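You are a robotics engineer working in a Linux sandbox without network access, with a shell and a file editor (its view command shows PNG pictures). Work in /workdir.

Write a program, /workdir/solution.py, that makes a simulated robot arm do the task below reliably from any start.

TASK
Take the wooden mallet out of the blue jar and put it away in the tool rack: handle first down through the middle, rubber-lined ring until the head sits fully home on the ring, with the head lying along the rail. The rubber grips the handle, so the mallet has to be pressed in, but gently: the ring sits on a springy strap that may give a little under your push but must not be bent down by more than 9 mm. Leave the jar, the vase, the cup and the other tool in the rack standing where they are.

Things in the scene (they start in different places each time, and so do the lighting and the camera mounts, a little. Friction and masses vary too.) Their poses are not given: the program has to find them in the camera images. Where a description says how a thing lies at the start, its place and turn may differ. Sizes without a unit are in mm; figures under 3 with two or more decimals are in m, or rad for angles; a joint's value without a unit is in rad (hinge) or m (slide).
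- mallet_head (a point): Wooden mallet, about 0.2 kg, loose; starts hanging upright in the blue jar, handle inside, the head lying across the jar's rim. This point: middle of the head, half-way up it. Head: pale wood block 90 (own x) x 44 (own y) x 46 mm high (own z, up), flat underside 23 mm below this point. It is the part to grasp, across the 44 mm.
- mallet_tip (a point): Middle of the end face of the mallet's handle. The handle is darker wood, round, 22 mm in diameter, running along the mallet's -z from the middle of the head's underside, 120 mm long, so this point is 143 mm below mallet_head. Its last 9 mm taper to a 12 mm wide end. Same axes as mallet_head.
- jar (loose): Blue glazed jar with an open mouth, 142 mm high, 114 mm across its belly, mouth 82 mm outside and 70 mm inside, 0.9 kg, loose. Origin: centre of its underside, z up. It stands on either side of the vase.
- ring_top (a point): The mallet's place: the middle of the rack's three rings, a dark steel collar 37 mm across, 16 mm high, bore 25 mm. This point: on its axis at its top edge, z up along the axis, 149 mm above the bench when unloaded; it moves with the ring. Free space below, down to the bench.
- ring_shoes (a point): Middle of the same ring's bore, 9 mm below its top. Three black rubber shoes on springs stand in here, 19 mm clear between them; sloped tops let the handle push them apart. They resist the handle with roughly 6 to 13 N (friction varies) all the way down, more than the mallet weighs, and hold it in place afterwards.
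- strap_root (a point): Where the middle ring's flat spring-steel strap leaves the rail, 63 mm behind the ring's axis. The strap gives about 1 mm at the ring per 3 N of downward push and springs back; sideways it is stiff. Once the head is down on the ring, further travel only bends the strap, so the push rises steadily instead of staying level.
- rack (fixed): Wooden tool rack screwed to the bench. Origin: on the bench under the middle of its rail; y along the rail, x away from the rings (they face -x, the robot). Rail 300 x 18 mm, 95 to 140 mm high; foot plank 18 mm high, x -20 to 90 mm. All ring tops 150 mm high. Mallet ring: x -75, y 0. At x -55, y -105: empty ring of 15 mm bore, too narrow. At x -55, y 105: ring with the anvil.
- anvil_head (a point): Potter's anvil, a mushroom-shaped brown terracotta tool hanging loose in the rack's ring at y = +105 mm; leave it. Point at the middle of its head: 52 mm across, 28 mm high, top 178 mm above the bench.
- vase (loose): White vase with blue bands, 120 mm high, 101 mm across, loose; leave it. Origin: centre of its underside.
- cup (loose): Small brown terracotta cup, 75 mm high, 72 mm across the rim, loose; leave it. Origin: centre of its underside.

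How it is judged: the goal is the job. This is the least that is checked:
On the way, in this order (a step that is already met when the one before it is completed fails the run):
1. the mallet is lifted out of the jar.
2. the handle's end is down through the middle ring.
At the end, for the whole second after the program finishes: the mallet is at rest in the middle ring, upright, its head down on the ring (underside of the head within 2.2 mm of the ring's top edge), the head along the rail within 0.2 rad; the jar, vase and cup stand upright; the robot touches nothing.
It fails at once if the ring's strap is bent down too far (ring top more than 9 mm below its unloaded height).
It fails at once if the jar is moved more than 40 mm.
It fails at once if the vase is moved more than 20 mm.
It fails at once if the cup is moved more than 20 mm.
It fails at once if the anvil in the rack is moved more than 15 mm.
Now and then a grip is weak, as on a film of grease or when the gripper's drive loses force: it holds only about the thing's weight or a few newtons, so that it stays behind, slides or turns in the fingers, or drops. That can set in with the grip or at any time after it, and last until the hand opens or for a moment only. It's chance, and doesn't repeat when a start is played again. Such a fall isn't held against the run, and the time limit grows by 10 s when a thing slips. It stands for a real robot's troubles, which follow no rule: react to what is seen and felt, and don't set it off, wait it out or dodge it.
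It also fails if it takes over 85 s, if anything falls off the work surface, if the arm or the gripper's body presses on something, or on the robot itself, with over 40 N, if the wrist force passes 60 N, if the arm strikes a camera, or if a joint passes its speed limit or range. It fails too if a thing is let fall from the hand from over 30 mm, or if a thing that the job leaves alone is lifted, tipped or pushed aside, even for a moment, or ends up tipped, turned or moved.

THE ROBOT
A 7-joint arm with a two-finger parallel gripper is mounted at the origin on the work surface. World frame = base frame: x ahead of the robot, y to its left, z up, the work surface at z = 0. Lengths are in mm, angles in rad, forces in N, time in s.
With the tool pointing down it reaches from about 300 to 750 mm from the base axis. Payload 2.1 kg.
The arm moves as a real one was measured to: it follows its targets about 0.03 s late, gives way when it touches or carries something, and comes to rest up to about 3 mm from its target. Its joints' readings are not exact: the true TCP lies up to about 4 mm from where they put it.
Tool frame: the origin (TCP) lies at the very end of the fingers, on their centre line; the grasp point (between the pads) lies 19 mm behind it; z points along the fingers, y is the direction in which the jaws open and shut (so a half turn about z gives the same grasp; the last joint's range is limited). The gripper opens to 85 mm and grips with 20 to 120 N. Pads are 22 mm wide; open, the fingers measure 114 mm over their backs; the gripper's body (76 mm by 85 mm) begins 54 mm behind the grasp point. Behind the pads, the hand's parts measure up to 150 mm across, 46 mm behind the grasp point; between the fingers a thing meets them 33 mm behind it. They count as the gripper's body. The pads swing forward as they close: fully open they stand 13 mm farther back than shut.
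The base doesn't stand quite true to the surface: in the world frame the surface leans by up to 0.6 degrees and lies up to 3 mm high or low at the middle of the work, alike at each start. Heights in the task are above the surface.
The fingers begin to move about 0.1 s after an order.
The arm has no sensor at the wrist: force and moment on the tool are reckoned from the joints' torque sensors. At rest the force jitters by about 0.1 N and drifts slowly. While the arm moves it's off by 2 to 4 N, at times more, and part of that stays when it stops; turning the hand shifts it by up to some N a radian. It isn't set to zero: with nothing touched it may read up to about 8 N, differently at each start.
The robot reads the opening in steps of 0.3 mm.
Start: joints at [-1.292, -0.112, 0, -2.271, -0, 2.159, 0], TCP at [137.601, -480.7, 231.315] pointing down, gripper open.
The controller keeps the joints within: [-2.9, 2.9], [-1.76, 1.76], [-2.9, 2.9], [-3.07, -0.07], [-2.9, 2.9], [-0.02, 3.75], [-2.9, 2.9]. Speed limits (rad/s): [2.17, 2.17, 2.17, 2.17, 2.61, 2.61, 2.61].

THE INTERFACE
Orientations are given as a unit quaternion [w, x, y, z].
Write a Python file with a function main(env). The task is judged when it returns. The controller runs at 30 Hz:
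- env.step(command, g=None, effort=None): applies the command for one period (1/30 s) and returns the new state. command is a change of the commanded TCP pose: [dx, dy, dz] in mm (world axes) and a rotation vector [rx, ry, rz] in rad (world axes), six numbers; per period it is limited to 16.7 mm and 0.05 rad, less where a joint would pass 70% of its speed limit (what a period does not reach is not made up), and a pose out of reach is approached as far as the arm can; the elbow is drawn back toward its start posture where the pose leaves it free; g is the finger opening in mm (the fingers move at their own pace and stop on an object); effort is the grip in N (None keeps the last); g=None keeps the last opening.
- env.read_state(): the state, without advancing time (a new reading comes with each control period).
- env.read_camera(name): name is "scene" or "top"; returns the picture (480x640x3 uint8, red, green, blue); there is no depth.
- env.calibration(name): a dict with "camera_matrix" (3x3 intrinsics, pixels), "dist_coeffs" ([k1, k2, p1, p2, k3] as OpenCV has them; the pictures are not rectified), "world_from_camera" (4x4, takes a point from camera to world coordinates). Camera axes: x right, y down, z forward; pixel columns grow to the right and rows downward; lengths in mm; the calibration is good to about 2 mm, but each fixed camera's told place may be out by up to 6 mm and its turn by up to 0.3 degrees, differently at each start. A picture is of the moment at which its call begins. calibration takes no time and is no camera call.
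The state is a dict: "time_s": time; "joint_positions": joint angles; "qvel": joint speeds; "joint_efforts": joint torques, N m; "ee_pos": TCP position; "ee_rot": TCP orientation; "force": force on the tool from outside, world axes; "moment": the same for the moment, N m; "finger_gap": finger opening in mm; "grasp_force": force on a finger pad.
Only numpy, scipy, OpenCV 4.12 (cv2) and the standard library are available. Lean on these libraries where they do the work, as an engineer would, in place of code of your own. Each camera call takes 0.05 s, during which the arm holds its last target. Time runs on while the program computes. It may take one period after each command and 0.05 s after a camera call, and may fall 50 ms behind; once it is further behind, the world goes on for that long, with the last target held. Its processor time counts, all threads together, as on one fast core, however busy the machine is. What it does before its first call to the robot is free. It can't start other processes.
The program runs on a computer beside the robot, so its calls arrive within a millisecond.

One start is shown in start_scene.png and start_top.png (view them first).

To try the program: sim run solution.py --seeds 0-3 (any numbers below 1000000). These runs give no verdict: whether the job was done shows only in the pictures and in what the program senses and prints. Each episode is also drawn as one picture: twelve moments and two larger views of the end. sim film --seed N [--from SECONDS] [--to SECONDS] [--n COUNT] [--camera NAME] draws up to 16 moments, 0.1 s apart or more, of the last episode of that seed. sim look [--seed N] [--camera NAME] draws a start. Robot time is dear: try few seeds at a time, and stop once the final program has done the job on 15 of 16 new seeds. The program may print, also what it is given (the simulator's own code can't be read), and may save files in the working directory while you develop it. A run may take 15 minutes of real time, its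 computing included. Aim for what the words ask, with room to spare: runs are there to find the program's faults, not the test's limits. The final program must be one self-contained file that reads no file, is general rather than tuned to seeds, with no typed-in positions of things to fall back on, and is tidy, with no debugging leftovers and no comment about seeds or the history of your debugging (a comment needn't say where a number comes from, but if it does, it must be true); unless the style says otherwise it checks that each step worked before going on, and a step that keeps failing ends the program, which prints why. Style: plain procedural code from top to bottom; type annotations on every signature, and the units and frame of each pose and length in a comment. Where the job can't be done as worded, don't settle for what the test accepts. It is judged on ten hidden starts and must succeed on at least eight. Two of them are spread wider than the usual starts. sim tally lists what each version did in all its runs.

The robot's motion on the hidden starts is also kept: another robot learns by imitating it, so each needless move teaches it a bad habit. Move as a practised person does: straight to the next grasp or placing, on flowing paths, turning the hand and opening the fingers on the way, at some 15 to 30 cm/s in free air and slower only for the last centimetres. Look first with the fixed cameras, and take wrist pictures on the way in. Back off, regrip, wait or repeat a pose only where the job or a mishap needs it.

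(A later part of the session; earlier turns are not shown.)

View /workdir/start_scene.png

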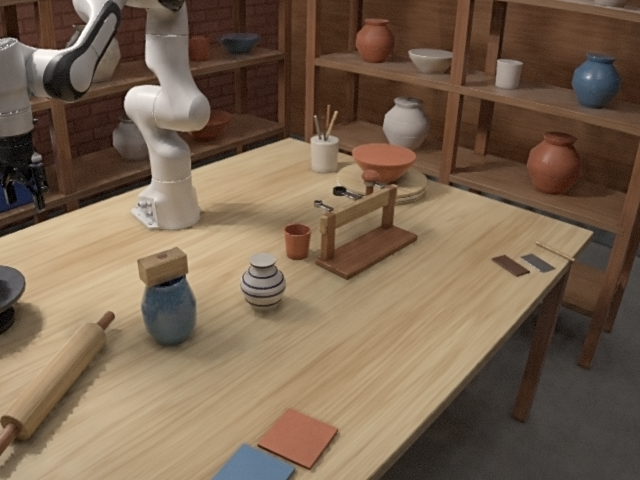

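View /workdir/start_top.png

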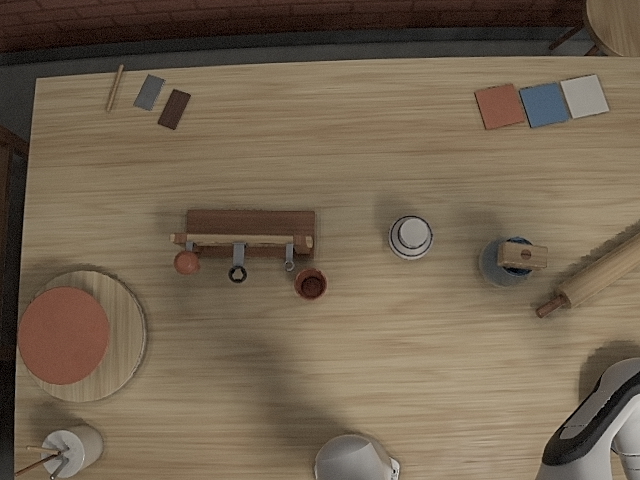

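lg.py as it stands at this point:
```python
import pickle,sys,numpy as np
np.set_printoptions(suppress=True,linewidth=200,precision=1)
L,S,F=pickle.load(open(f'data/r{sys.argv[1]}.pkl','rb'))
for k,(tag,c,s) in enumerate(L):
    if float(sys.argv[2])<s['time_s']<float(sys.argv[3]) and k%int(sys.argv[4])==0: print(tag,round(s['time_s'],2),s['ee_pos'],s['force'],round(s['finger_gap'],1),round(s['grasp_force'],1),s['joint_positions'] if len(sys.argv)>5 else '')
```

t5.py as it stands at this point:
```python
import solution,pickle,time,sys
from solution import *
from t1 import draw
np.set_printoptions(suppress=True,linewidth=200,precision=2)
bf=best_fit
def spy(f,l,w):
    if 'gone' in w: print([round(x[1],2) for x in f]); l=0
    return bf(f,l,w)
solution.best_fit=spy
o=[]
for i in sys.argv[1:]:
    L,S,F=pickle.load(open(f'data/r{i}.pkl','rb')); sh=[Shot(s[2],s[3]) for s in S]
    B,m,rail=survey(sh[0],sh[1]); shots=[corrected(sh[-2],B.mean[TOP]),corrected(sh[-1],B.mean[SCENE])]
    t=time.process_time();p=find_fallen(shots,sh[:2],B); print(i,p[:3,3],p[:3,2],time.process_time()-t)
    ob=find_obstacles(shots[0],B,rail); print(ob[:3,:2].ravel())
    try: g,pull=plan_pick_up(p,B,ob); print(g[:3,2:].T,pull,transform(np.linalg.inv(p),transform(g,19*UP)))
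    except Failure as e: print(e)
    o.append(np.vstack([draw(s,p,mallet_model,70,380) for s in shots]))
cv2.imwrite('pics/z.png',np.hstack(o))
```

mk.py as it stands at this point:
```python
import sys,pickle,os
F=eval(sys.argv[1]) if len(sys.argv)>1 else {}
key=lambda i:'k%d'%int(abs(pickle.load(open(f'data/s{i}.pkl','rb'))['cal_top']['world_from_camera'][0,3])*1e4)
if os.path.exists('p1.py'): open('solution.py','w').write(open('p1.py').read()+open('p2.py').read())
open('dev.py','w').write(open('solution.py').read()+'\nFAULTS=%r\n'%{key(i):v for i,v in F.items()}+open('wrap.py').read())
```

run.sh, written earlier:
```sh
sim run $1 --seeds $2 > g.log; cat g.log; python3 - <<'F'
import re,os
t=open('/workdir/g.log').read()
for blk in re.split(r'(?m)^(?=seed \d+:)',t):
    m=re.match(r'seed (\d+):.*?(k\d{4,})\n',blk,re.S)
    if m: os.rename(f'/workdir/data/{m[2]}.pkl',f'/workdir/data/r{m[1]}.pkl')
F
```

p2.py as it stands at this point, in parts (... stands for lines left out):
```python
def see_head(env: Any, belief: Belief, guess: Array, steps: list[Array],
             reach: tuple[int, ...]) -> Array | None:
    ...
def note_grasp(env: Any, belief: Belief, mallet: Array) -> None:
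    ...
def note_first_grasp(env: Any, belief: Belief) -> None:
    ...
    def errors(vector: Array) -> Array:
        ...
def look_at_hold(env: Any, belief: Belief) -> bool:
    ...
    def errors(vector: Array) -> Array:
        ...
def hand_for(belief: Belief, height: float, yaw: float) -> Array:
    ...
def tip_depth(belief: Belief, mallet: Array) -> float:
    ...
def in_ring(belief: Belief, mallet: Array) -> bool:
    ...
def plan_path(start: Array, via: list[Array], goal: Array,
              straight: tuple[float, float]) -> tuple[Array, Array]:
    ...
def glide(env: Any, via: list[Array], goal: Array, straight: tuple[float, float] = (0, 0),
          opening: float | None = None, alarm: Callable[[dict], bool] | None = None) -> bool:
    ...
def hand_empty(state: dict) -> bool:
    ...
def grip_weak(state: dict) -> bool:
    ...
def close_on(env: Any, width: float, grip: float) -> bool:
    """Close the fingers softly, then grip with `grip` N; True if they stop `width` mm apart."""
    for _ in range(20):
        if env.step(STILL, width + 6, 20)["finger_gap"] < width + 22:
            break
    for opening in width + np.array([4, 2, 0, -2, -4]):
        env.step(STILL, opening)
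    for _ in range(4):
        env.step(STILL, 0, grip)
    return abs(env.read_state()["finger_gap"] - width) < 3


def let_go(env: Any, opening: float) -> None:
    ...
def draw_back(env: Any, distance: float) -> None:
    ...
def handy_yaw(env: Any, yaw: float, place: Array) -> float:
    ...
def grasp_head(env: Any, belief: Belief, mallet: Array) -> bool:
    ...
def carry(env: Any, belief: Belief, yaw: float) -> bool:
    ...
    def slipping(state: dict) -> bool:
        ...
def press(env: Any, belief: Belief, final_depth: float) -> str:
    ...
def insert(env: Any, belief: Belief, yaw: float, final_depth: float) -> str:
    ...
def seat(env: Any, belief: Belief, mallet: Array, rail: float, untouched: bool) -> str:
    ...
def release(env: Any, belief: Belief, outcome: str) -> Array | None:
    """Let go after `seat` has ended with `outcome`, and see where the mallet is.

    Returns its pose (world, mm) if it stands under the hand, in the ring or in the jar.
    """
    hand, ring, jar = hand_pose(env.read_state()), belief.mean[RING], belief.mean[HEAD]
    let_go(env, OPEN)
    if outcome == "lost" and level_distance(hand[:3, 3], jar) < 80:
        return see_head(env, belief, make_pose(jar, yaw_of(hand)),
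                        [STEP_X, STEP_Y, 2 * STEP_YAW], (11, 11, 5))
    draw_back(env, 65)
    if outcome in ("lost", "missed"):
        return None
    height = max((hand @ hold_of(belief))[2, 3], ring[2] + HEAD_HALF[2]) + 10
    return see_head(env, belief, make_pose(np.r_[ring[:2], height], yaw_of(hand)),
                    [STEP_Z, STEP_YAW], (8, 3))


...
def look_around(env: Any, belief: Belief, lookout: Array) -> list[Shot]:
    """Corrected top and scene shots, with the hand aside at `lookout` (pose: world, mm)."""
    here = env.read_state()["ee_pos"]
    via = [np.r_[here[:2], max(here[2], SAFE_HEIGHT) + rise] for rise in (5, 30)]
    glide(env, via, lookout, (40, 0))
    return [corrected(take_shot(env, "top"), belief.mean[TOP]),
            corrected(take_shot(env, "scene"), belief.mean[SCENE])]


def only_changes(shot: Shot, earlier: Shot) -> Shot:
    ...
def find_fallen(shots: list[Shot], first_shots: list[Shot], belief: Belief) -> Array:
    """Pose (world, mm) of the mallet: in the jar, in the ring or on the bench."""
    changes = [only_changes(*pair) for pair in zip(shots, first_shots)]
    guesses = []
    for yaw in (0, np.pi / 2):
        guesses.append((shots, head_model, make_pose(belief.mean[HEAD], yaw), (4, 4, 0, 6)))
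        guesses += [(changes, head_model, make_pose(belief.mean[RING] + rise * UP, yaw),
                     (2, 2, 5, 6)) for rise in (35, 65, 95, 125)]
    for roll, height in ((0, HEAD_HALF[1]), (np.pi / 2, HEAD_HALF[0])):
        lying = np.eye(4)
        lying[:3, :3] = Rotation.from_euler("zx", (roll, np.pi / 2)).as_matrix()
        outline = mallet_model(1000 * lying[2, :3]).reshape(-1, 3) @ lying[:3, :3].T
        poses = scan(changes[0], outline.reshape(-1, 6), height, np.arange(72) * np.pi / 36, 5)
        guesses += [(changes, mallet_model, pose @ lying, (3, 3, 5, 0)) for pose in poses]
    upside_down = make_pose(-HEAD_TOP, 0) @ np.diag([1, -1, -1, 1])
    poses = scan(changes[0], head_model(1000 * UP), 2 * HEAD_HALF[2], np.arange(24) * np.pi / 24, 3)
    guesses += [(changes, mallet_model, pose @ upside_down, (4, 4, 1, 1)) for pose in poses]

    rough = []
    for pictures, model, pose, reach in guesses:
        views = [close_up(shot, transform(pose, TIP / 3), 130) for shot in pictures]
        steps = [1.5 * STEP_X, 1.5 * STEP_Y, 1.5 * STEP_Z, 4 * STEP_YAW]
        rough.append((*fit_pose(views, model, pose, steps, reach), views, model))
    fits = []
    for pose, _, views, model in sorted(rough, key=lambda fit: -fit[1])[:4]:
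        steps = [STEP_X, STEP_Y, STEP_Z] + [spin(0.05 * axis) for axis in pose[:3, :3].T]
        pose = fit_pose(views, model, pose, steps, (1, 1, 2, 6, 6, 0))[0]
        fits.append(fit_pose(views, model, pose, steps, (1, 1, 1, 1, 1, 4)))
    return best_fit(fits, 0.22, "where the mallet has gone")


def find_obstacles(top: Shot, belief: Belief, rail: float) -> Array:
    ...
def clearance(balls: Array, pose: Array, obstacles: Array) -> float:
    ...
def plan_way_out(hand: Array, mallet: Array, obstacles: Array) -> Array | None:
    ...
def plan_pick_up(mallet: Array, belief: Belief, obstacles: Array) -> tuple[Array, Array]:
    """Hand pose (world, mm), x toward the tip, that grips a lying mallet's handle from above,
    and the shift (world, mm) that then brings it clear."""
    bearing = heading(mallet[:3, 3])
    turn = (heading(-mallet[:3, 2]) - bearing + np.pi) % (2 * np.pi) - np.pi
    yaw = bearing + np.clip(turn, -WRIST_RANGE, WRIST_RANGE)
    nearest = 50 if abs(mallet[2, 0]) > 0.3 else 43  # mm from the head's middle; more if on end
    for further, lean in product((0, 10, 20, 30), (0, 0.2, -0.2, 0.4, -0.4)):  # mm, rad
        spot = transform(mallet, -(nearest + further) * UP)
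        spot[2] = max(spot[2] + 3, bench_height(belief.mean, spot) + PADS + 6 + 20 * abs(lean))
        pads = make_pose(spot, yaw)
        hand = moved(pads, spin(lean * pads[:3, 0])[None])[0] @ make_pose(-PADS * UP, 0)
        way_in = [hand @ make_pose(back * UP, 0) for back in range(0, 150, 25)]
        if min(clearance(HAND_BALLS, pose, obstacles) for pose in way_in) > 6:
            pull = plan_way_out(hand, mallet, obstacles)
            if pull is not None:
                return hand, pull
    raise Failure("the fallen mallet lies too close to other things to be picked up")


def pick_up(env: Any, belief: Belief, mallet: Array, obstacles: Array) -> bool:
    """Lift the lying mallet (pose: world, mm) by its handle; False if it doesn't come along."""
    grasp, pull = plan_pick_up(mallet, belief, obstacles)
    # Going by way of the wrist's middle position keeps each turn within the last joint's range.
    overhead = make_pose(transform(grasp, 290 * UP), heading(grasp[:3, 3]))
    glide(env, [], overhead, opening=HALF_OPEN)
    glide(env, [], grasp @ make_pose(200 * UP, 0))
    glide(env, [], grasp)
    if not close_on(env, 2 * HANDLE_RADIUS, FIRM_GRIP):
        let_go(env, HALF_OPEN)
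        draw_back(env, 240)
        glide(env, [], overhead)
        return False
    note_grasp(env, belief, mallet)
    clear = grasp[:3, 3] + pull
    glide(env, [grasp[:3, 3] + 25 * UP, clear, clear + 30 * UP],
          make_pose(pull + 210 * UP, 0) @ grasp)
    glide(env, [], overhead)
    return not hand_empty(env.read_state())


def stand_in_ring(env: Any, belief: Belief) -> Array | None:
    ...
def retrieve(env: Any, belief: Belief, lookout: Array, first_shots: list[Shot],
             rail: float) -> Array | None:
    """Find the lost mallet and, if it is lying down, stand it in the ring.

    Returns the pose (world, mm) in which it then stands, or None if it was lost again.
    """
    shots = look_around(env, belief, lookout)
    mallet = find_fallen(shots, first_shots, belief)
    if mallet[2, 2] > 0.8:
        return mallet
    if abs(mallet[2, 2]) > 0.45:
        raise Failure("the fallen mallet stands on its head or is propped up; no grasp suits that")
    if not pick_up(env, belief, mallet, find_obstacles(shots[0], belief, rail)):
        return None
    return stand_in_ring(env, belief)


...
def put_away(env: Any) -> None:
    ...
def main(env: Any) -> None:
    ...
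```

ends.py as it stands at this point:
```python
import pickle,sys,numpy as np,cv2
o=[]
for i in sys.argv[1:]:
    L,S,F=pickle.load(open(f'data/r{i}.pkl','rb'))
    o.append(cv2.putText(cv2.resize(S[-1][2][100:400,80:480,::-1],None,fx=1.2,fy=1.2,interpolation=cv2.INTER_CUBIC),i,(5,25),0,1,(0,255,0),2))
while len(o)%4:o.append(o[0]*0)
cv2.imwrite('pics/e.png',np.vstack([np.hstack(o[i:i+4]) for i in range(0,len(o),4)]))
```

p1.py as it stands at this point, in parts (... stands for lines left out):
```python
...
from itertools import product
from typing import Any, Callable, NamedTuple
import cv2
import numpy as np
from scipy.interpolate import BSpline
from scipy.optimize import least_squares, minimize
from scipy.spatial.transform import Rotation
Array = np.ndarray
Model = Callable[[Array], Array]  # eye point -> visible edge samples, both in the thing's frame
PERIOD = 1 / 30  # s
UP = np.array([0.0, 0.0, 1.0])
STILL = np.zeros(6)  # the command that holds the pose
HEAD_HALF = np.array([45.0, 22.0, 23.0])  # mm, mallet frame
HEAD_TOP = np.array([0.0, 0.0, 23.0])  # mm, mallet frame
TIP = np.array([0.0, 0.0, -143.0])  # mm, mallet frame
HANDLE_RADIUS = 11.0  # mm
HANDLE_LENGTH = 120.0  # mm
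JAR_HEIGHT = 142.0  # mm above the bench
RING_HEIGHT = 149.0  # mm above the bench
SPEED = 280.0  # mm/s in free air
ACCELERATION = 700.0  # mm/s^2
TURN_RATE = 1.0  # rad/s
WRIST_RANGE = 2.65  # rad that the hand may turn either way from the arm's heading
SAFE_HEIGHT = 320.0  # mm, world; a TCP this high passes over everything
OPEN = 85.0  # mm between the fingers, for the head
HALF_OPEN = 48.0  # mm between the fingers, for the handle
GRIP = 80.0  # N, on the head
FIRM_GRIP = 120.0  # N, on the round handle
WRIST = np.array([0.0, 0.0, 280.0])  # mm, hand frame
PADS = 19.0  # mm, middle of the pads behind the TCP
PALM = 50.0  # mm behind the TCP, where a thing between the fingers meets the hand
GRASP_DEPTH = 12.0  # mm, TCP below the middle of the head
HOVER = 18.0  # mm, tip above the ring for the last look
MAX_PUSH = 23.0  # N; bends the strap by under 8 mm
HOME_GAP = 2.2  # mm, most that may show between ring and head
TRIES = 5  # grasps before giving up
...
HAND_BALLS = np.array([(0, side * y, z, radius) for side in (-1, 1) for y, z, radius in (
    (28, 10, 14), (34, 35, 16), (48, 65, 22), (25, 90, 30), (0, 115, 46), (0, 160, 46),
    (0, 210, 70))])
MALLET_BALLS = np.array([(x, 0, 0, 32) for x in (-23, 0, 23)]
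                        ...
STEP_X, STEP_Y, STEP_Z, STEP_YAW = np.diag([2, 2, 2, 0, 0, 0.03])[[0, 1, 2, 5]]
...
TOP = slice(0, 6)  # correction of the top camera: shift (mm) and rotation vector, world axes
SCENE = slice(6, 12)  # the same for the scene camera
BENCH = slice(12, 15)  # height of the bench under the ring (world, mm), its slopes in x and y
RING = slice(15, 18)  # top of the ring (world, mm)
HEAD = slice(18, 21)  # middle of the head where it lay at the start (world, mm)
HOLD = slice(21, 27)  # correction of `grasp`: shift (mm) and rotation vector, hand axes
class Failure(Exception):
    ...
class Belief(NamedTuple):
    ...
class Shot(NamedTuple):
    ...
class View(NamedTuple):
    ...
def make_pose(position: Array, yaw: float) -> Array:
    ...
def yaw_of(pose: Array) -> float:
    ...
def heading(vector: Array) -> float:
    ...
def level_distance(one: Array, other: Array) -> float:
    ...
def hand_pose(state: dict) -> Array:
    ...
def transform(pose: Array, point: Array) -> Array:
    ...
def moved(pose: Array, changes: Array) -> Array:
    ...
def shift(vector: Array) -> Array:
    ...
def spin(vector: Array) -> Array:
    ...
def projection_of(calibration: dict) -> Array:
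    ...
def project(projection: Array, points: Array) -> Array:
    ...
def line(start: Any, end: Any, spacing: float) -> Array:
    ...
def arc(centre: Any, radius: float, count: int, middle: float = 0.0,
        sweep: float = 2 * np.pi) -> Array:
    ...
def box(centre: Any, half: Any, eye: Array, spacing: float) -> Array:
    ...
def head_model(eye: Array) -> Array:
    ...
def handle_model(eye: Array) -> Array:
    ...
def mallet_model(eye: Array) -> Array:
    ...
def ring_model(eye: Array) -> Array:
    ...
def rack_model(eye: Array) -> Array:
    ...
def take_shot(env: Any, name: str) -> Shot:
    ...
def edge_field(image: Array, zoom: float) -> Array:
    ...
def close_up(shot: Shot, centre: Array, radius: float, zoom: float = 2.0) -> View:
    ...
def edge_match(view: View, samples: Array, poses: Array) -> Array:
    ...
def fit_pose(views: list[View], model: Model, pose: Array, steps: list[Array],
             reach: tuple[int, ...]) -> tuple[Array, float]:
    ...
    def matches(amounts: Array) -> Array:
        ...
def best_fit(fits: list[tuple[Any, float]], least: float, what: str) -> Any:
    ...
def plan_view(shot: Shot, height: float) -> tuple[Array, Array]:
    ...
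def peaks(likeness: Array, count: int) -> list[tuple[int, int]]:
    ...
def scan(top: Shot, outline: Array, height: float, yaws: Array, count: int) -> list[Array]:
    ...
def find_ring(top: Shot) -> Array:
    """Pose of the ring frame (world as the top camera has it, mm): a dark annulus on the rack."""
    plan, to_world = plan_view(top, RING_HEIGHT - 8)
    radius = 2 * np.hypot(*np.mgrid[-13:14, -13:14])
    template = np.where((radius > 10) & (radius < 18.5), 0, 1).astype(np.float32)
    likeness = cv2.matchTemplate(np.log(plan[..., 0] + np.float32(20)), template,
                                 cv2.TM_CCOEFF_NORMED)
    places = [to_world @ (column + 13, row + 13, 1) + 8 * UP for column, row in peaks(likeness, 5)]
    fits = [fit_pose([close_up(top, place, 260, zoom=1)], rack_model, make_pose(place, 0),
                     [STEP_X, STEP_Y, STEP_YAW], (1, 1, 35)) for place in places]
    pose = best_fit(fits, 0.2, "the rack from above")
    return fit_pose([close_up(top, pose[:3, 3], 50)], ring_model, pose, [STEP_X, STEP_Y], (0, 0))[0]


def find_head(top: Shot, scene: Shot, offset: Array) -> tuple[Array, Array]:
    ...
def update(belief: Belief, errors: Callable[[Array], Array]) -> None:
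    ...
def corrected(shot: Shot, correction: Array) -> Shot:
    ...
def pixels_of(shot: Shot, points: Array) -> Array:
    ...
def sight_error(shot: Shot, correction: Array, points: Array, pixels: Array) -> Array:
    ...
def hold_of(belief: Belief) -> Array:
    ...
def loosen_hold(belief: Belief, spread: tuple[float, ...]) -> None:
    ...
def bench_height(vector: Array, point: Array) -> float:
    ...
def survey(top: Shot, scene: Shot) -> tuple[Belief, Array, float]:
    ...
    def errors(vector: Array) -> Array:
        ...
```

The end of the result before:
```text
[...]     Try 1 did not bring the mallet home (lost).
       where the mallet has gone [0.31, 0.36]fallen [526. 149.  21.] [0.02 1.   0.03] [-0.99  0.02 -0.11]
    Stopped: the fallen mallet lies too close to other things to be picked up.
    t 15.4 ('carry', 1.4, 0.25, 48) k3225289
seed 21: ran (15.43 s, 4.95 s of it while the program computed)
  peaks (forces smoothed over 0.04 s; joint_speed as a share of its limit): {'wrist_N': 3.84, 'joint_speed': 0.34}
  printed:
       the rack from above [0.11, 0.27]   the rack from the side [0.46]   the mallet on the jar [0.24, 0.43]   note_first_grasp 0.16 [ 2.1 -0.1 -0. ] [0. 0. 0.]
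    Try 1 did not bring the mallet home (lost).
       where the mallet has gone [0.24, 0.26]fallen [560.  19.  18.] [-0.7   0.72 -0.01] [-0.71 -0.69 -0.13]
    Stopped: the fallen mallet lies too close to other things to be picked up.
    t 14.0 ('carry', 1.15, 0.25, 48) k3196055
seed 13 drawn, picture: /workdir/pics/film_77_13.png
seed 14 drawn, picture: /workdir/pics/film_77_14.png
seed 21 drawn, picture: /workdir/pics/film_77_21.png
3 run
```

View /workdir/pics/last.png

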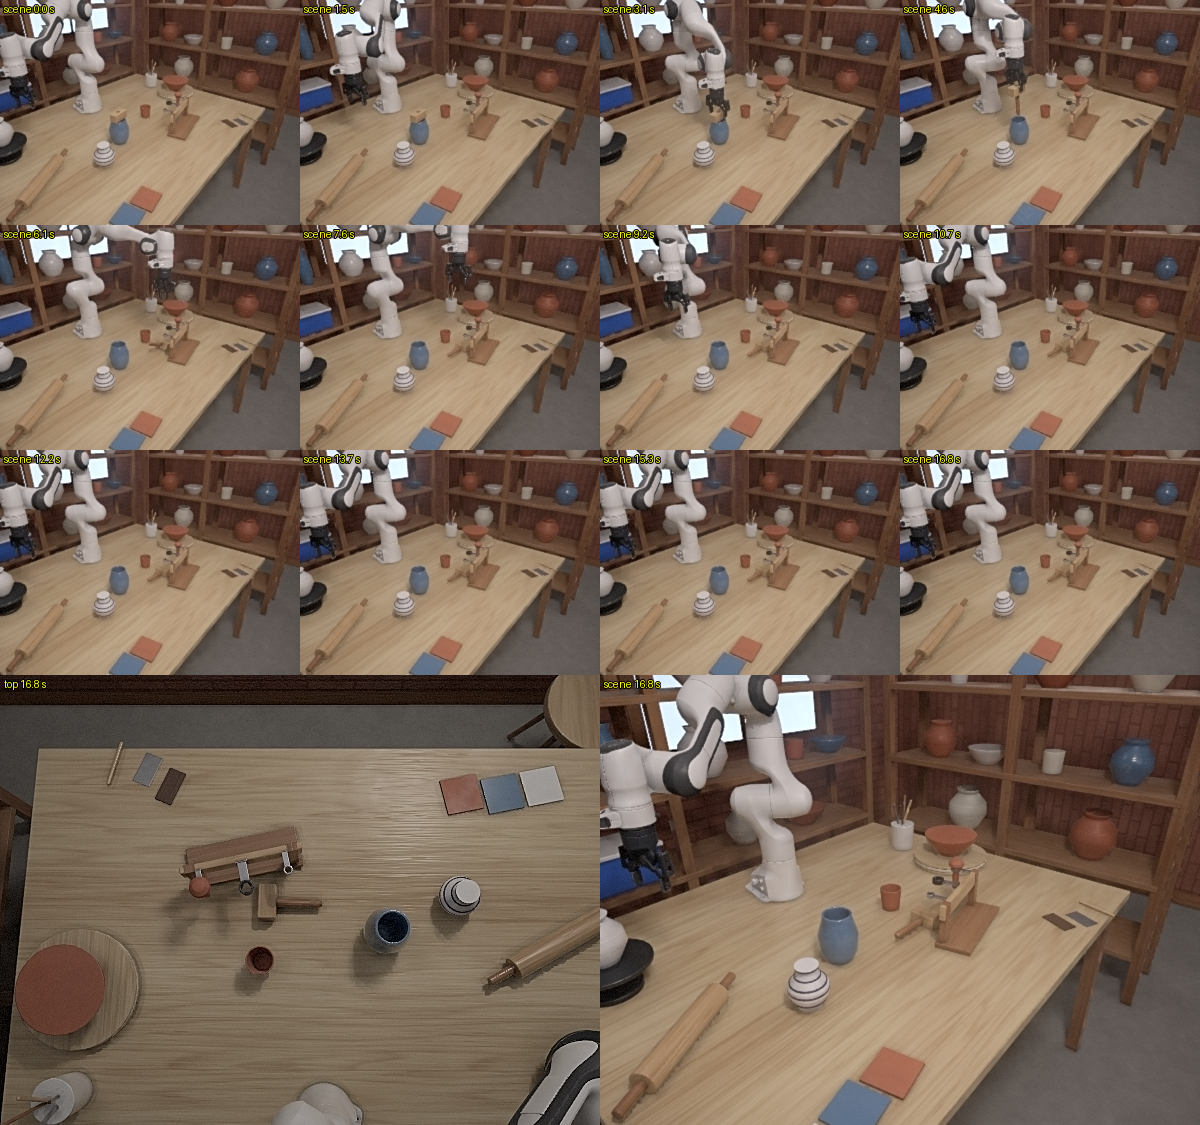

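```bash
cd /workdir; python3 lg.py 13 14 24 8 j; python3 lg.py 13 14 27 1 | grep close_on;  OMP_NUM_THREADS=1 python3 t5.py 13 14 21
```

```text
glide<pick_up 15.88 [ 138.2 -478.9  230.3] [0.4 4.5 0.7] 84.8 0.0 [-1.1 -0.1 -0.2 -2.3 -0.   2.2  0. ]
glide<pick_up 16.15 [ 148.6 -461.6  231.4] [-0.7  1.1  0.6] 53.7 0.0 [-1.1 -0.2 -0.2 -2.3 -0.   2.2  0. ]
glide<pick_up 16.42 [ 177.8 -398.8  238.8] [-0.9  1.6  1.3] 48.0 0.0 [-1.  -0.3 -0.1 -2.5 -0.   2.1  0.1]
glide<pick_up 16.68 [ 207.8 -331.5  244.8] [-0.6  1.2  0.7] 48.0 0.0 [-1.  -0.5 -0.  -2.6 -0.   2.1  0. ]
glide<pick_up 16.95 [ 238.8 -263.6  251.3] [-0.   1.1  0.9] 48.0 0.0 [-0.9 -0.6  0.  -2.7  0.   2.1 -0. ]
glide<pick_up 17.22 [ 269.7 -195.9  257.6] [-1.2  0.7  0.3] 48.0 0.0 [-0.7 -0.7  0.1 -2.7  0.1  2.  -0.1]
glide<pick_up 17.48 [ 300.3 -128.1  263.1] [-0.5  0.3  1.3] 48.0 0.0 [-0.6 -0.7  0.1 -2.7  0.1  2.  -0.2]
glide<pick_up 17.75 [330.2 -60.2 270.2] [ 0.1 -0.8  1.7] 48.0 0.0 [-0.4 -0.7  0.2 -2.7  0.1  2.  -0.2]
glide<pick_up 18.02 [360.7   6.8 276.5] [0.2 0.1 0.4] 48.0 0.0 [-0.3 -0.6  0.3 -2.6  0.2  2.  -0.2]
glide<pick_up 18.28 [386.3  61.9 281.3] [0.8 1.3 0.5] 48.0 0.0 [-0.2 -0.5  0.3 -2.5  0.2  2.  -0.1]
glide<pick_up 18.55 [391.8  73.4 282.8] [ 0.7 -0.1  0.4] 48.0 0.0 [-0.2 -0.5  0.3 -2.5  0.2  2.  -0.1]
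glide<pick_up 18.82 [397.7  71.  272.3] [0.5 2.1 2.6] 48.0 0.0 [-0.1 -0.5  0.3 -2.5  0.2  2.1  0.1]
glide<pick_up 19.08 [403.4  70.9 259.8] [-0.2  0.8  1.4] 48.0 0.0 [-0.1 -0.5  0.3 -2.6  0.2  2.2  0.3]
glide<pick_up 19.35 [407.   69.7 250.8] [-1.2  2.1  1.6] 48.0 0.0 [-0.1 -0.5  0.3 -2.6  0.2  2.3  0.5]
glide<pick_up 19.62 [410.2  69.7 243.1] [-1.2  3.2  1.8] 48.0 0.0 [-0.1 -0.6  0.3 -2.7  0.3  2.4  0.7]
glide<pick_up 19.88 [413.5  69.2 235.3] [-1.6  2.6  1.8] 48.0 0.0 [-0.2 -0.6  0.3 -2.8  0.3  2.5  1. ]
glide<pick_up 20.15 [417.   68.7 226.8] [-2.2  3.4  2.4] 48.0 0.0 [-0.2 -0.6  0.4 -2.8  0.3  2.5  1.3]
glide<pick_up 20.42 [420.8  67.8 217. ] [-1.   4.6  1.5] 48.0 0.0 [-0.2 -0.6  0.5 -2.8  0.3  2.6  1.6]
glide<pick_up 20.68 [426.3  67.7 200.3] [-1.1  5.1  0.5] 48.0 0.0 [-0.3 -0.6  0.6 -2.9  0.3  2.7  1.8]
glide<pick_up 20.95 [428.7  65.7 197.6] [-1.9  4.7  2.2] 48.0 0.0 [-0.3 -0.5  0.6 -2.9  0.3  2.7  1.8]
glide<pick_up 21.22 [443.8  63.1 152.8] [-2.2  5.6  2.1] 48.0 0.0 [-0.4 -0.4  0.7 -2.9  0.2  2.9  1.8]
glide<pick_up 21.48 [464.4  55.8 111.2] [-0.4  4.8  1.1] 48.0 0.0 [-0.8 -0.2  1.  -2.8 -0.   3.1  2. ]
glide<pick_up 21.75 [469.9  54.3  95.2] [-2.2  5.5  1.7] 48.0 0.0 [-1.2 -0.2  1.4 -2.8 -0.2  3.1  2.1]
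close_on<pick_up 22.02 [475.1  52.4  86.3] [-1.   4.9  1.5] 48.0 0.0 [-1.5 -0.2  1.6 -2.8 -0.2  3.2  2.2]
close_on<pick_up 22.28 [475.1  54.3  86.4] [-0.2  4.7  1.1] 26.4 0.0 [-1.5 -0.2  1.6 -2.8 -0.2  3.2  2.2]
let_go<pick_up 22.55 [475.1  54.3  86.4] [-0.1  4.7  1.2] 0.7 0.0 [-1.5 -0.2  1.6 -2.8 -0.2  3.2  2.2]
glide<draw_back 22.82 [475.1  54.2  86.5] [-0.   4.9  1.2] 38.9 0.0 [-1.5 -0.2  1.6 -2.8 -0.2  3.2  2.2]
glide<draw_back 23.08 [472.8  54.6  97.1] [-1.1  4.6 -1.4] 48.0 0.0 [-1.2 -0.2  1.4 -2.8 -0.2  3.1  2.2]
glide<draw_back 23.35 [464.9  54.6 114.9] [-0.1  4.5 -1.2] 48.0 0.0 [-0.8 -0.2  1.  -2.8 -0.1  3.1  2.1]
glide<draw_back 23.62 [446.7  58.1 163. ] [ 0.4  4.1 -2.5] 48.0 0.0 [-0.4 -0.4  0.7 -2.8  0.2  2.9  1.9]
glide<draw_back 23.88 [417.7  65.  227.3] [-1.6  4.4  0.2] 48.0 0.0 [-0.2 -0.7  0.5 -2.9  0.2  2.6  1.8]
close_on<pick_up 22.02 [475.1  52.4  86.3] [-1.   4.9  1.5] 48.0 0.0 
close_on<pick_up 22.05 [475.1  52.8  86.4] [-1.1  4.9  1.2] 48.0 0.0 
close_on<pick_up 22.08 [475.1  53.4  86.4] [-0.8  5.1  1. ] 48.0 0.0 
close_on<pick_up 22.12 [475.1  54.   86.4] [-0.5  4.7  0.9] 44.6 0.0 
close_on<pick_up 22.15 [475.   54.3  86.4] [-0.2  4.7  0.9] 39.5 0.0 
close_on<pick_up 22.18 [475.   54.4  86.4] [-0.   4.8  0.9] 34.8 0.0 
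close_on<pick_up 22.22 [475.   54.3  86.4] [0.1 4.6 1. ] 29.7 0.0 
close_on<pick_up 22.25 [475.1  54.3  86.4] [-0.1  4.6  1.1] 28.1 0.0 
close_on<pick_up 22.28 [475.1  54.3  86.4] [-0.2  4.7  1.1] 26.4 0.0 
close_on<pick_up 22.32 [475.1  54.3  86.4] [-0.1  4.7  1.2] 24.3 0.0 
close_on<pick_up 22.35 [475.1  54.3  86.4] [-0.2  4.7  1.1] 22.3 0.0 
close_on<pick_up 22.38 [475.1  54.3  86.4] [-0.1  4.8  1.2] 20.3 0.0 
close_on<pick_up 22.42 [475.1  54.3  86.4] [-0.1  4.7  1.2] 18.3 0.0 
close_on<pick_up 22.45 [475.1  54.3  86.4] [-0.1  4.8  1.2] 14.5 0.0 
[0.2, 0.22, 0.19, 0.18]
13 [307.71  -4.6   46.79] [-0.98 -0.1  -0.19] 6.694411676
[ 496.18 -159.66  608.   -270.    460.    110.  ]
[[  0.     0.     1.  ]
 [356.56   0.38  40.2 ]] [ 0.  0. 35.] [  2.95  -0.01 -50.56]
[0.34, 0.32, 0.29, 0.21]
14 [525.97 149.18  22.06] [0.01 1.   0.04] 6.995468354999998
[ 445.9  -153.12  534.   -340.    368.    160.  ]
the fallen mallet lies too close to other things to be picked up
[0.3, 0.21, 0.2, 0.2]
21 [566.58  17.47   6.81] [-0.69  0.72  0.01] 7.291971822000001
[ 482.29 -268.76  500.   -118.    388.    156.  ]
the fallen mallet lies too close to other things to be picked up
```

```bash
cd /workdir; python3 - <<'E'
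t=open('p2.py').read()
t=t.replace("(0, 0.2, -0.2, 0.4, -0.4)","(0, 0.2, -0.2)")
t=t.replace('''        way_in = [hand @''','''        if lean and np.linalg.norm(transform(hand, WRIST)[:2]) < 460:
            continue  # this close to the base, a leaning wrist is nearly singular
        way_in = [hand @''')
t=t.replace('''    glide(env, [], grasp)
''','''    glide(env, [], grasp)
    if np.linalg.norm(env.read_state()["ee_pos"] - grasp[:3, 3]) > 10:
        draw_back(env, 150)
        raise Failure("the arm cannot reach the fallen mallet")
''')
t=t.replace("guesses += [(changes, mallet_model, pose @ lying, (3, 3, 5, 0)) for pose in poses]","guesses += [(changes, mallet_model, pose @ lying, (3, 3, 0, 0)) for pose in poses]")
t=t.replace("pose = fit_pose(views, model, pose, steps, (1, 1, 2, 6, 6, 0))[0]","pose = fit_pose(views, model, pose, steps, (1, 1, 1, 6, 6, 0))[0]").replace("-fit[1])[:4]","-fit[1])[:3]")
t=t.replace("find_obstacles(shots[0], belief, rail)):","obstacles):").replace("    if not pick_up(env","    obstacles = find_obstacles(corrected(first_shots[0], belief.mean[TOP]), belief, rail)\n    if not pick_up(env")
t=t.replace('''    shots = look_around(env, belief, lookout)
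''','''    if env.read_state()["time_s"] > 55:
        raise Failure("the mallet is lost and there is no time left to fetch it")
    shots = look_around(env, belief, lookout)
''')
t=t.replace('''    draw_back(env, 65)
    if outcome in ("lost", "missed"):
        return None
''','''    if outcome in ("lost", "missed"):
        return None
    draw_back(env, 65)
''').replace("for rise in (5, 30)]","for rise in (20, 50)]")
open('p2.py','w').write(t)
E
python3 mk.py "{13:('carry',1.0,.25,48),8:('carry',1.15,.25,48),12:('carry',1.15,.25,48)}"; sh run.sh dev.py 13,8,12 | grep -v '^    k' ; cp $(ls -t pics/film_*_13.png | head -1) pics/last.png
```

View /workdir/pics/last.png

```text
seed 13: ran (32.58 s, 8.57 s of it while the program computed)
  peaks (forces smoothed over 0.04 s; joint_speed as a share of its limit): {'wrist_N': 4.46, 'joint_speed': 0.4}
  printed:
       the rack from above [0.12, 0.34]   the rack from the side [0.43]   the mallet on the jar [0.3, 0.37]   note_first_grasp 0.22 [-0.1  2.2 -0. ] [0. 0. 0.]
    Try 1 did not bring the mallet home (lost).
       where the mallet has gone [0.27, 0.39]fallen [504. 107.  22.] [ 0.11  0.99 -0.  ] [-0.99  0.11  0.03]
       where the mallet has gone [0.28, 0.39]fallen [505. 107.  22.] [ 0.11  0.99 -0.  ] [-0.99  0.11 -0.03]
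    Stopped: the fallen mallet lies too close to other things to be picked up.
    t 31.2 ('carry', 1.0, 0.25, 48) k3173978
seed 8: ran (15.73 s, 5.35 s of it while the program computed)
  peaks (forces smoothed over 0.04 s; joint_speed as a share of its limit): {'wrist_N': 3.6, 'joint_speed': 0.38}
  printed:
       the rack from above [0.16, 0.34]   the rack from the side [0.43]   the mallet on the jar [0.28, 0.45]   note_first_grasp 0.18 [ 0.9 -0.2  0. ] [0. 0. 0.]
    Try 1 did not bring the mallet home (lost).
       where the mallet has gone [0.18, 0.25]fallen [555. 143.  19.] [-0.    0.01 -1.  ] [0.07 1.   0.01]
    Stopped: the fallen mallet stands on its head or is propped up; no grasp suits that.
    t 14.3 ('carry', 1.15, 0.25, 48) k2936428
seed 12: ran (15.62 s, 5.41 s of it while the program computed)
  peaks (forces smoothed over 0.04 s; joint_speed as a share of its limit): {'wrist_N': 3.65, 'joint_speed': 0.4}
  printed:
       the rack from above [0.16, 0.34]   the rack from the side [0.41]   the mallet on the jar [0.23, 0.42]   note_first_grasp 0.29 [ 1.3  0.9 -0. ] [0. 0. 0.]
    Try 1 did not bring the mallet home (lost).
       where the mallet has gone [0.22, 0.32]fallen [375. 176.  16.] [ 0.09 -0.11 -0.99] [-0.84  0.53 -0.13]
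    Stopped: the fallen mallet stands on its head or is propped up; no grasp suits that.
    t 14.2 ('carry', 1.15, 0.25, 48) k3017841
seed 8 drawn, picture: /workdir/pics/film_80_8.png
seed 12 drawn, picture: /workdir/pics/film_80_12.png
seed 13 drawn, picture: /workdir/pics/film_80_13.png
3 run
```

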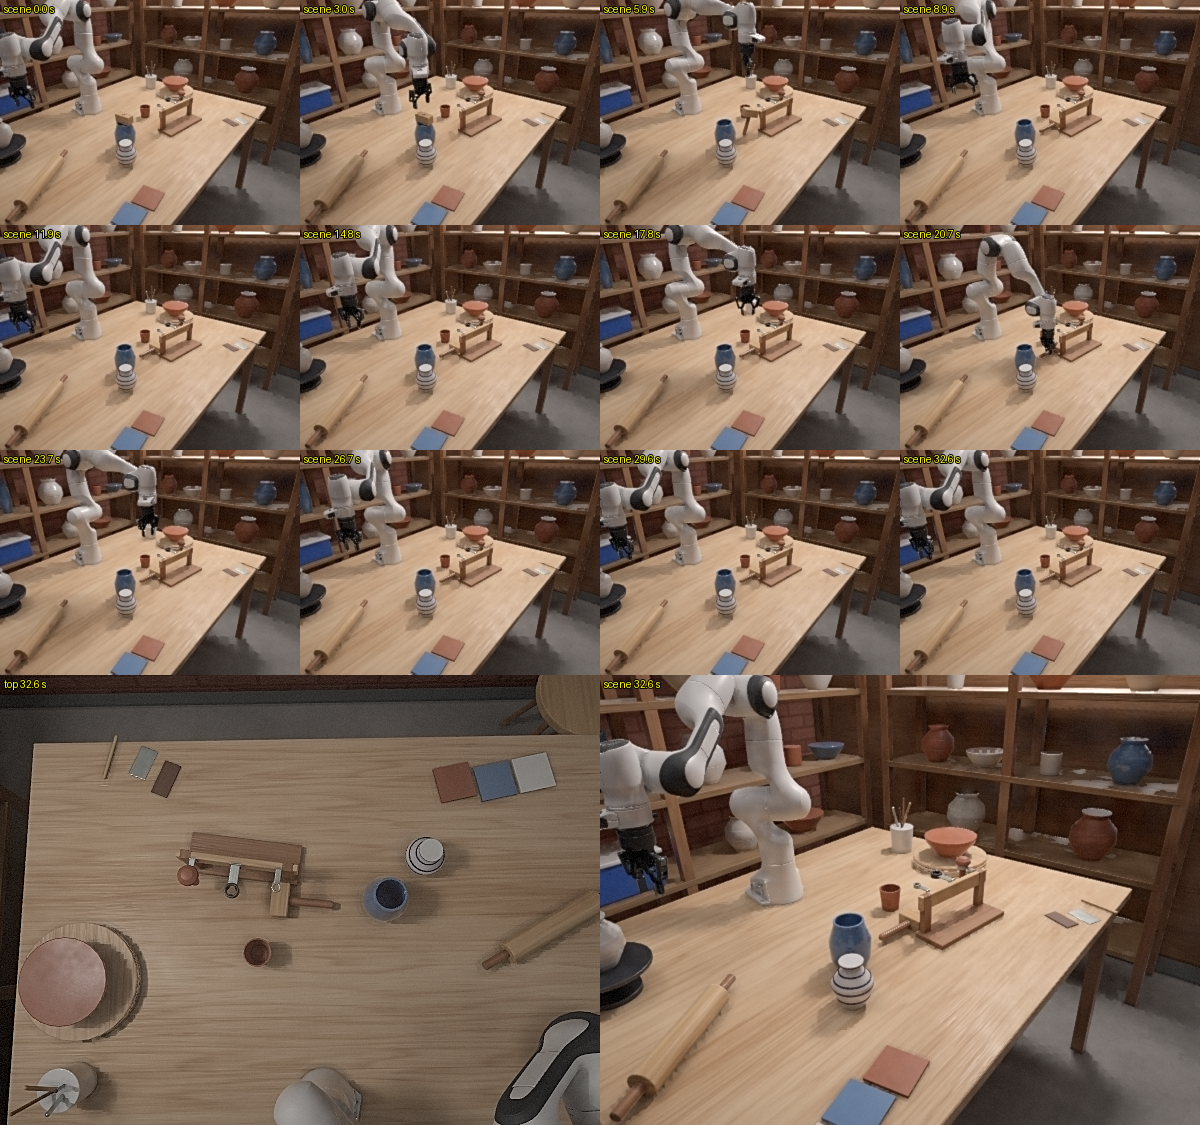

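```bash
cd /workdir; python3 lg.py 13 19.9 21.2 1
```

```text
glide<pick_up 19.91 [493.4  34.5  18.2] [-0.2  4.1  1.3] 48.0 0.0 
glide<pick_up 19.94 [493.6  34.4  14.3] [-0.   4.8  1.3] 48.0 0.0 
glide<pick_up 19.98 [493.9  34.5  11.4] [0.  4.8 1.1] 48.0 0.0 
glide<pick_up 20.01 [494.2  34.5   9.4] [-0.1  4.9  0.8] 48.0 0.0 
glide<pick_up 20.04 [494.4  34.5   8.1] [0.3 5.6 0.9] 48.0 0.0 
glide<pick_up 20.07 [494.6  34.5   7.6] [0.2 5.3 0.9] 48.0 0.0 
glide<pick_up 20.11 [494.8  34.5   7.5] [0.2 4.9 1.5] 48.0 0.0 
glide<pick_up 20.14 [495.   34.4   7.7] [0.1 4.7 2.1] 48.0 0.0 
close_on<pick_up 20.18 [495.3  34.4   7.8] [-0.   4.4  1.7] 48.0 0.0 
close_on<pick_up 20.21 [495.5  34.4   7.9] [-0.1  4.4  1.6] 48.0 0.0 
close_on<pick_up 20.24 [495.6  34.3   8. ] [-0.4  4.5  1.4] 48.0 0.0 
close_on<pick_up 20.27 [495.5  34.2   7.9] [-0.2  4.7  1.2] 44.6 0.0 
close_on<pick_up 20.31 [495.5  34.1   7.9] [0.1 4.9 1.2] 39.5 0.0 
close_on<pick_up 20.34 [495.5  34.    7.9] [0.2 4.9 1.4] 34.8 0.0 
close_on<pick_up 20.38 [495.5  33.9   7.8] [0.2 5.  1.4] 29.7 0.0 
close_on<pick_up 20.41 [495.5  33.9   7.8] [0.3 4.9 1.5] 28.1 0.0 
close_on<pick_up 20.44 [495.5  34.    7.8] [0.4 4.7 1.6] 26.4 0.0 
close_on<pick_up 20.48 [495.5  34.    7.8] [0.2 4.8 1.8] 24.3 0.2 
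close_on<pick_up 20.51 [495.4  34.1   7.8] [0.6 4.5 2. ] 22.3 0.7 
close_on<pick_up 20.54 [495.4  34.1   7.8] [0.3 4.5 2.8] 21.0 31.5 
close_on<pick_up 20.57 [495.5  34.    7.9] [-0.8  4.7  2.6] 19.6 71.5 
close_on<pick_up 20.61 [495.6  34.1   8. ] [-1.3  4.8  2.8] 18.3 117.3 
let_go<pick_up 20.64 [495.7  34.1   8.2] [-1.1  4.2  2.6] 18.3 117.3 
let_go<pick_up 20.68 [495.7  34.1   8.2] [-0.9  4.1  2.5] 18.3 117.3 
let_go<pick_up 20.71 [495.7  34.1   8.1] [-1.   4.   1.7] 18.3 117.4 
let_go<pick_up 20.74 [495.6  34.2   8.1] [-0.2  3.9  0.9] 22.0 0.0 
let_go<pick_up 20.77 [495.6  34.2   8.1] [0.5 4.1 1.4] 26.7 0.0 
let_go<pick_up 20.81 [495.6  34.2   8.1] [0.3 3.9 0.9] 31.8 0.0 
let_go<pick_up 20.84 [495.5  34.2   8. ] [0.5 4.  1.2] 36.5 0.0 
glide<draw_back 20.88 [495.5  34.2   8. ] [0.2 4.  1.1] 41.6 0.0 
glide<draw_back 20.91 [495.5  34.2   8. ] [0.3 4.  1.2] 46.6 0.0 
glide<draw_back 20.94 [495.6  34.1   8.2] [0.3 4.1 0.8] 48.0 0.0 
glide<draw_back 20.98 [495.9  34.2   8.6] [ 0.1  4.1 -0.5] 48.0 0.0 
glide<draw_back 21.01 [496.4  34.2   9.6] [-0.4  4.2 -0.8] 48.0 0.0 
glide<draw_back 21.04 [496.9  34.2  11.3] [-0.6  3.8 -1.2] 48.0 0.0 
glide<draw_back 21.07 [497.3  34.2  13.9] [-0.3  4.6 -1.7] 48.0 0.0 
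glide<draw_back 21.11 [497.6  34.1  17.6] [ 0.4  5.3 -1.8] 48.0 0.0 
glide<draw_back 21.14 [497.9  34.   22.3] [ 0.3  5.1 -2. ] 48.0 0.0 
glide<draw_back 21.18 [498.2  33.8  28.2] [ 0.1  4.7 -1.5] 48.0 0.0
```

```bash
cd /workdir; sed -i 's/\["finger_gap"\] - width) < 3/["finger_gap"] - width) < 6/; s/product((0, 10, 20, 30), /product((0, 10, 20, 30, 35), /' p2.py; python3 mk.py "{13:('carry',1.0,.25,48)}"; sh run.sh dev.py 13 | grep -v '^    k' ; sim film --seed 13 --from 20 --to 42 --n 16; cp $(ls -t pics/*_13.png | head -1) pics/last.png
```

View /workdir/pics/last.png

```text
seed 13: ran (42.13 s, 4.83 s of it while the program computed)
  peaks (forces smoothed over 0.04 s; joint_speed as a share of its limit): {'wrist_N': 17.38, 'joint_speed': 0.49}
  printed:
       the rack from above [0.12, 0.34]   the rack from the side [0.43]   the mallet on the jar [0.3, 0.37]   note_first_grasp 0.22 [-0.1  2.2 -0. ] [0. 0. 0.]
    Try 1 did not bring the mallet home (lost).
       where the mallet has gone [0.31, 0.41]fallen [505. 108.  22.] [ 0.19  0.98 -0.  ] [-0.98  0.19 -0.03]
       look_at_hold 0.43 [ 1.5  1.2 -2.3] [0. 0. 0.]
       look_at_hold 0.44 [-0.2 -0.5  0. ] [ 0.01 -0.   -0.  ]
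       see_head 0.48 [ 0.   0.  -0.7] [ 0.    0.   -0.01]
       see_head 0.45 [ 0.  0. -9.] [0.   0.   0.06]
    The mallet is home in the ring.
    t 40.7 ('carry', 1.0, 0.25, 48) k3173978
seed 13 drawn, picture: /workdir/pics/film_81_13.png
1 run
picture: /workdir/pics/part_1_13.png
```

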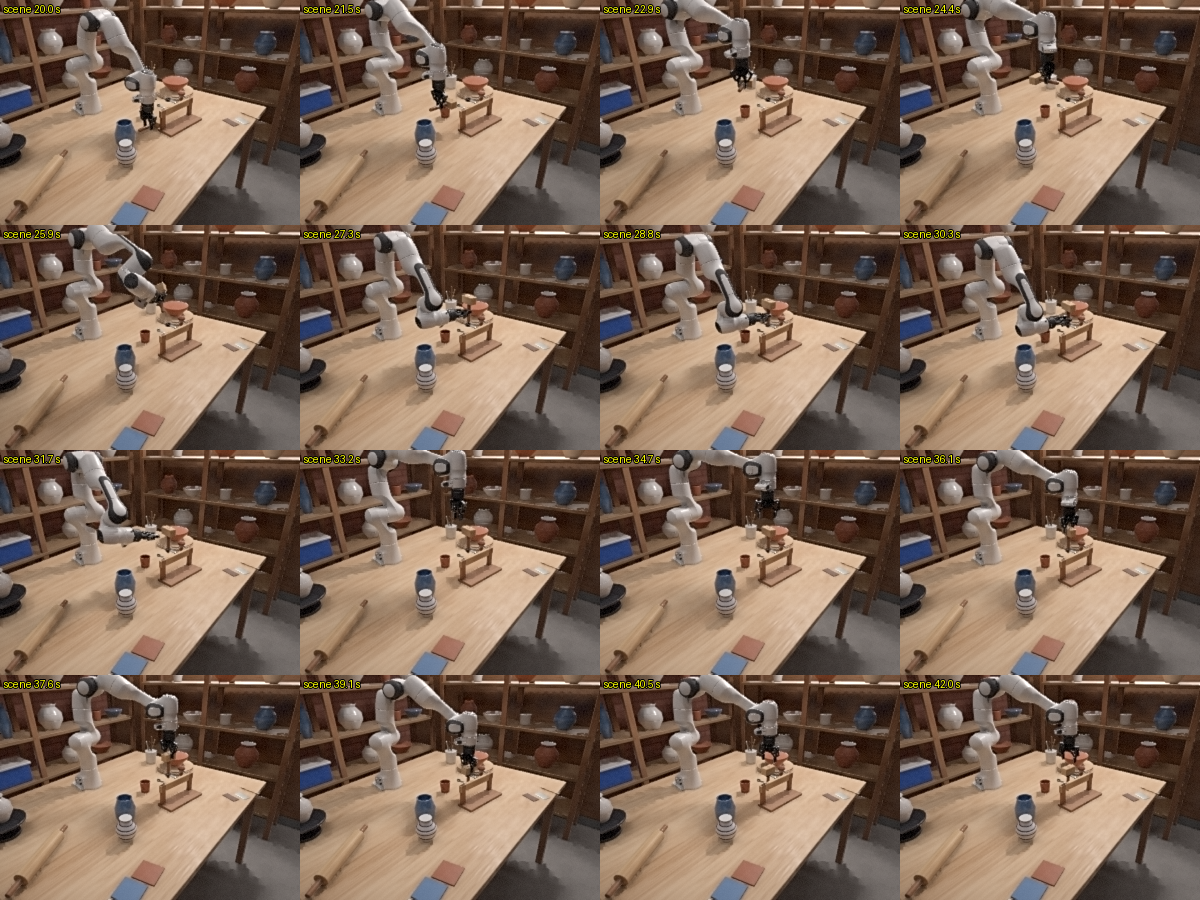

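```bash
cd /workdir; cat > st.py <<'E'
import pickle,sys,numpy as np
np.set_printoptions(suppress=True,linewidth=200,precision=1)
for i in sys.argv[1:]:
    L,S,F=pickle.load(open(f'data/r{i}.pkl','rb'))
    P=[s for t,c,s in L if t.startswith('press')][:-5]
    if not P: continue
    X=np.array([s['ee_pos'] for s in P]);f=np.array([s['force'] for s in P]);f-=np.median(f[:12],0)
    k=np.argmax(f[:-25,2]); mid=slice(-32,-18)
    print(i,'peak %.1f level %.1f end %.1f'%(f[k,2],f[mid,2].mean(),f[-1,2]),'peak-to-end %.1f start-to-end %.1f'%(X[k,2]-X[-1,2],X[0,2]-X[-1,2]),'moved',X[-1,:2]-X[10,:2],'side',f[mid,:2].mean(0),'T %.1f'%(len(P)/30))
E
python3 st.py 5 6 7 9 10 11 16 17 20; sed -i 's/peaks(likeness, 5)/peaks(likeness, 8)/' p1.py; python3 mk.py; cat >> dev.py <<'E'
_lh=look_at_hold; _off=np.zeros(3); _hf=hand_for
def hand_for(b,h,y):
    s=(b.mean[RING]-[1280,-920,0])*(1,1,0); return make_pose((9 if b.mean[RING][1]>200 else -6)*s/np.linalg.norm(s),0)@_hf(b,h,y)
E
sh run.sh dev.py 12,22; python3 st.py 12 22
```

```text
5 peak 20.1 level 12.3 end 17.1 peak-to-end 104.4 start-to-end 134.5 moved [1.8 1.2] side [0.1 1.3] T 3.8
6 peak 17.6 level 9.7 end 14.0 peak-to-end 104.5 start-to-end 134.9 moved [ 2.3 -0.6] side [ 0.7 -0.6] T 3.6
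7 peak 16.3 level 8.9 end 14.7 peak-to-end 104.6 start-to-end 134.6 moved [2.4 0.4] side [-0.1  0. ] T 3.7
9 peak 19.0 level 11.8 end 16.5 peak-to-end 104.3 start-to-end 133.9 moved [0.8 2. ] side [-1.6  1.2] T 3.7
10 peak 15.7 level 7.6 end 14.3 peak-to-end 104.9 start-to-end 135.4 moved [-0.2  0.7] side [-2.1  0. ] T 3.7
11 peak 15.6 level 8.9 end 14.6 peak-to-end 107.2 start-to-end 133.0 moved [ 4.1 -2.7] side [ 1.3 -2.1] T 3.6
16 peak 14.2 level 7.8 end 11.9 peak-to-end 87.7 start-to-end 135.4 moved [1.9 3. ] side [1.2 0. ] T 3.8
17 peak 18.7 level 11.2 end 15.8 peak-to-end 105.1 start-to-end 133.0 moved [2.1 0.7] side [ 0.1 -0.5] T 3.4
20 peak 16.5 level 9.7 end 14.2 peak-to-end 105.4 start-to-end 134.5 moved [2.  0.7] side [-1.2 -0. ] T 3.3
seed 12: ran (17.57 s, 1.23 s of it while the program computed)
  peaks (forces smoothed over 0.04 s; joint_speed as a share of its limit): {'wrist_N': 17.78, 'joint_speed': 0.4}
  printed:
       the rack from above [0.16, 0.34]   the rack from the side [0.41]   the mallet on the jar [0.23, 0.42]   note_first_grasp 0.29 [ 1.4  0.9 -0. ] [0. 0. 0.]
       look_at_hold 0.45 [-0.  -0.  -0.8] [0. 0. 0.]
       look_at_hold 0.45 [0. 0. 0.] [0. 0. 0.]
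    The handle did not enter the ring.
       look_at_hold 0.44 [-0.2 -0.2 -0.4] [0. 0. 0.]
       look_at_hold 0.44 [-0.  -0.1 -0.1] [ 0. -0.  0.]
    The handle did not enter the ring.
       look_at_hold 0.43 [-0.1 -0.  -0.1] [0. 0. 0.]
       look_at_hold 0.43 [0. 0. 0.] [0. 0. 0.]
       see_head 0.37 [ 0.   0.  -9.9] [0.   0.   0.03]
    The mallet is home in the ring.
    t 16.2 None k3017841
seed 22: ran (12.23 s, 0.75 s of it while the program computed)
  peaks (forces smoothed over 0.04 s; joint_speed as a share of its limit): {'wrist_N': 12.7, 'joint_speed': 0.31}
  printed:
       the rack from above [0.14, 0.34]   the rack from the side [0.38]   the mallet on the jar [0.24, 0.43]   note_first_grasp 0.24 [-3.2  0.  -0. ] [0. 0. 0.]
       look_at_hold 0.39 [-1.4 -1.2  1.1] [0. 0. 0.]
       look_at_hold 0.4 [-0.2  1.5 -3.8] [-0.03 -0.    0.  ]
       see_head 0.41 [  0.    0.  -10.5] [0.   0.   0.01]
    The mallet is home in the ring.
    t 10.8 None k2883639
seed 12 drawn, picture: /workdir/pics/film_83_12.png
seed 22 drawn, picture: /workdir/pics/film_83_22.png
2 run
12 peak 19.4 level 11.7 end 16.0 peak-to-end 104.1 start-to-end 136.1 moved [ 5.9 -4.8] side [-0.3 -0.9] T 5.6
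22 peak 13.3 level 9.8 end 13.7 peak-to-end 109.4 start-to-end 137.8 moved [-0.9  4.1] side [-2.2  2.1] T 3.5
```

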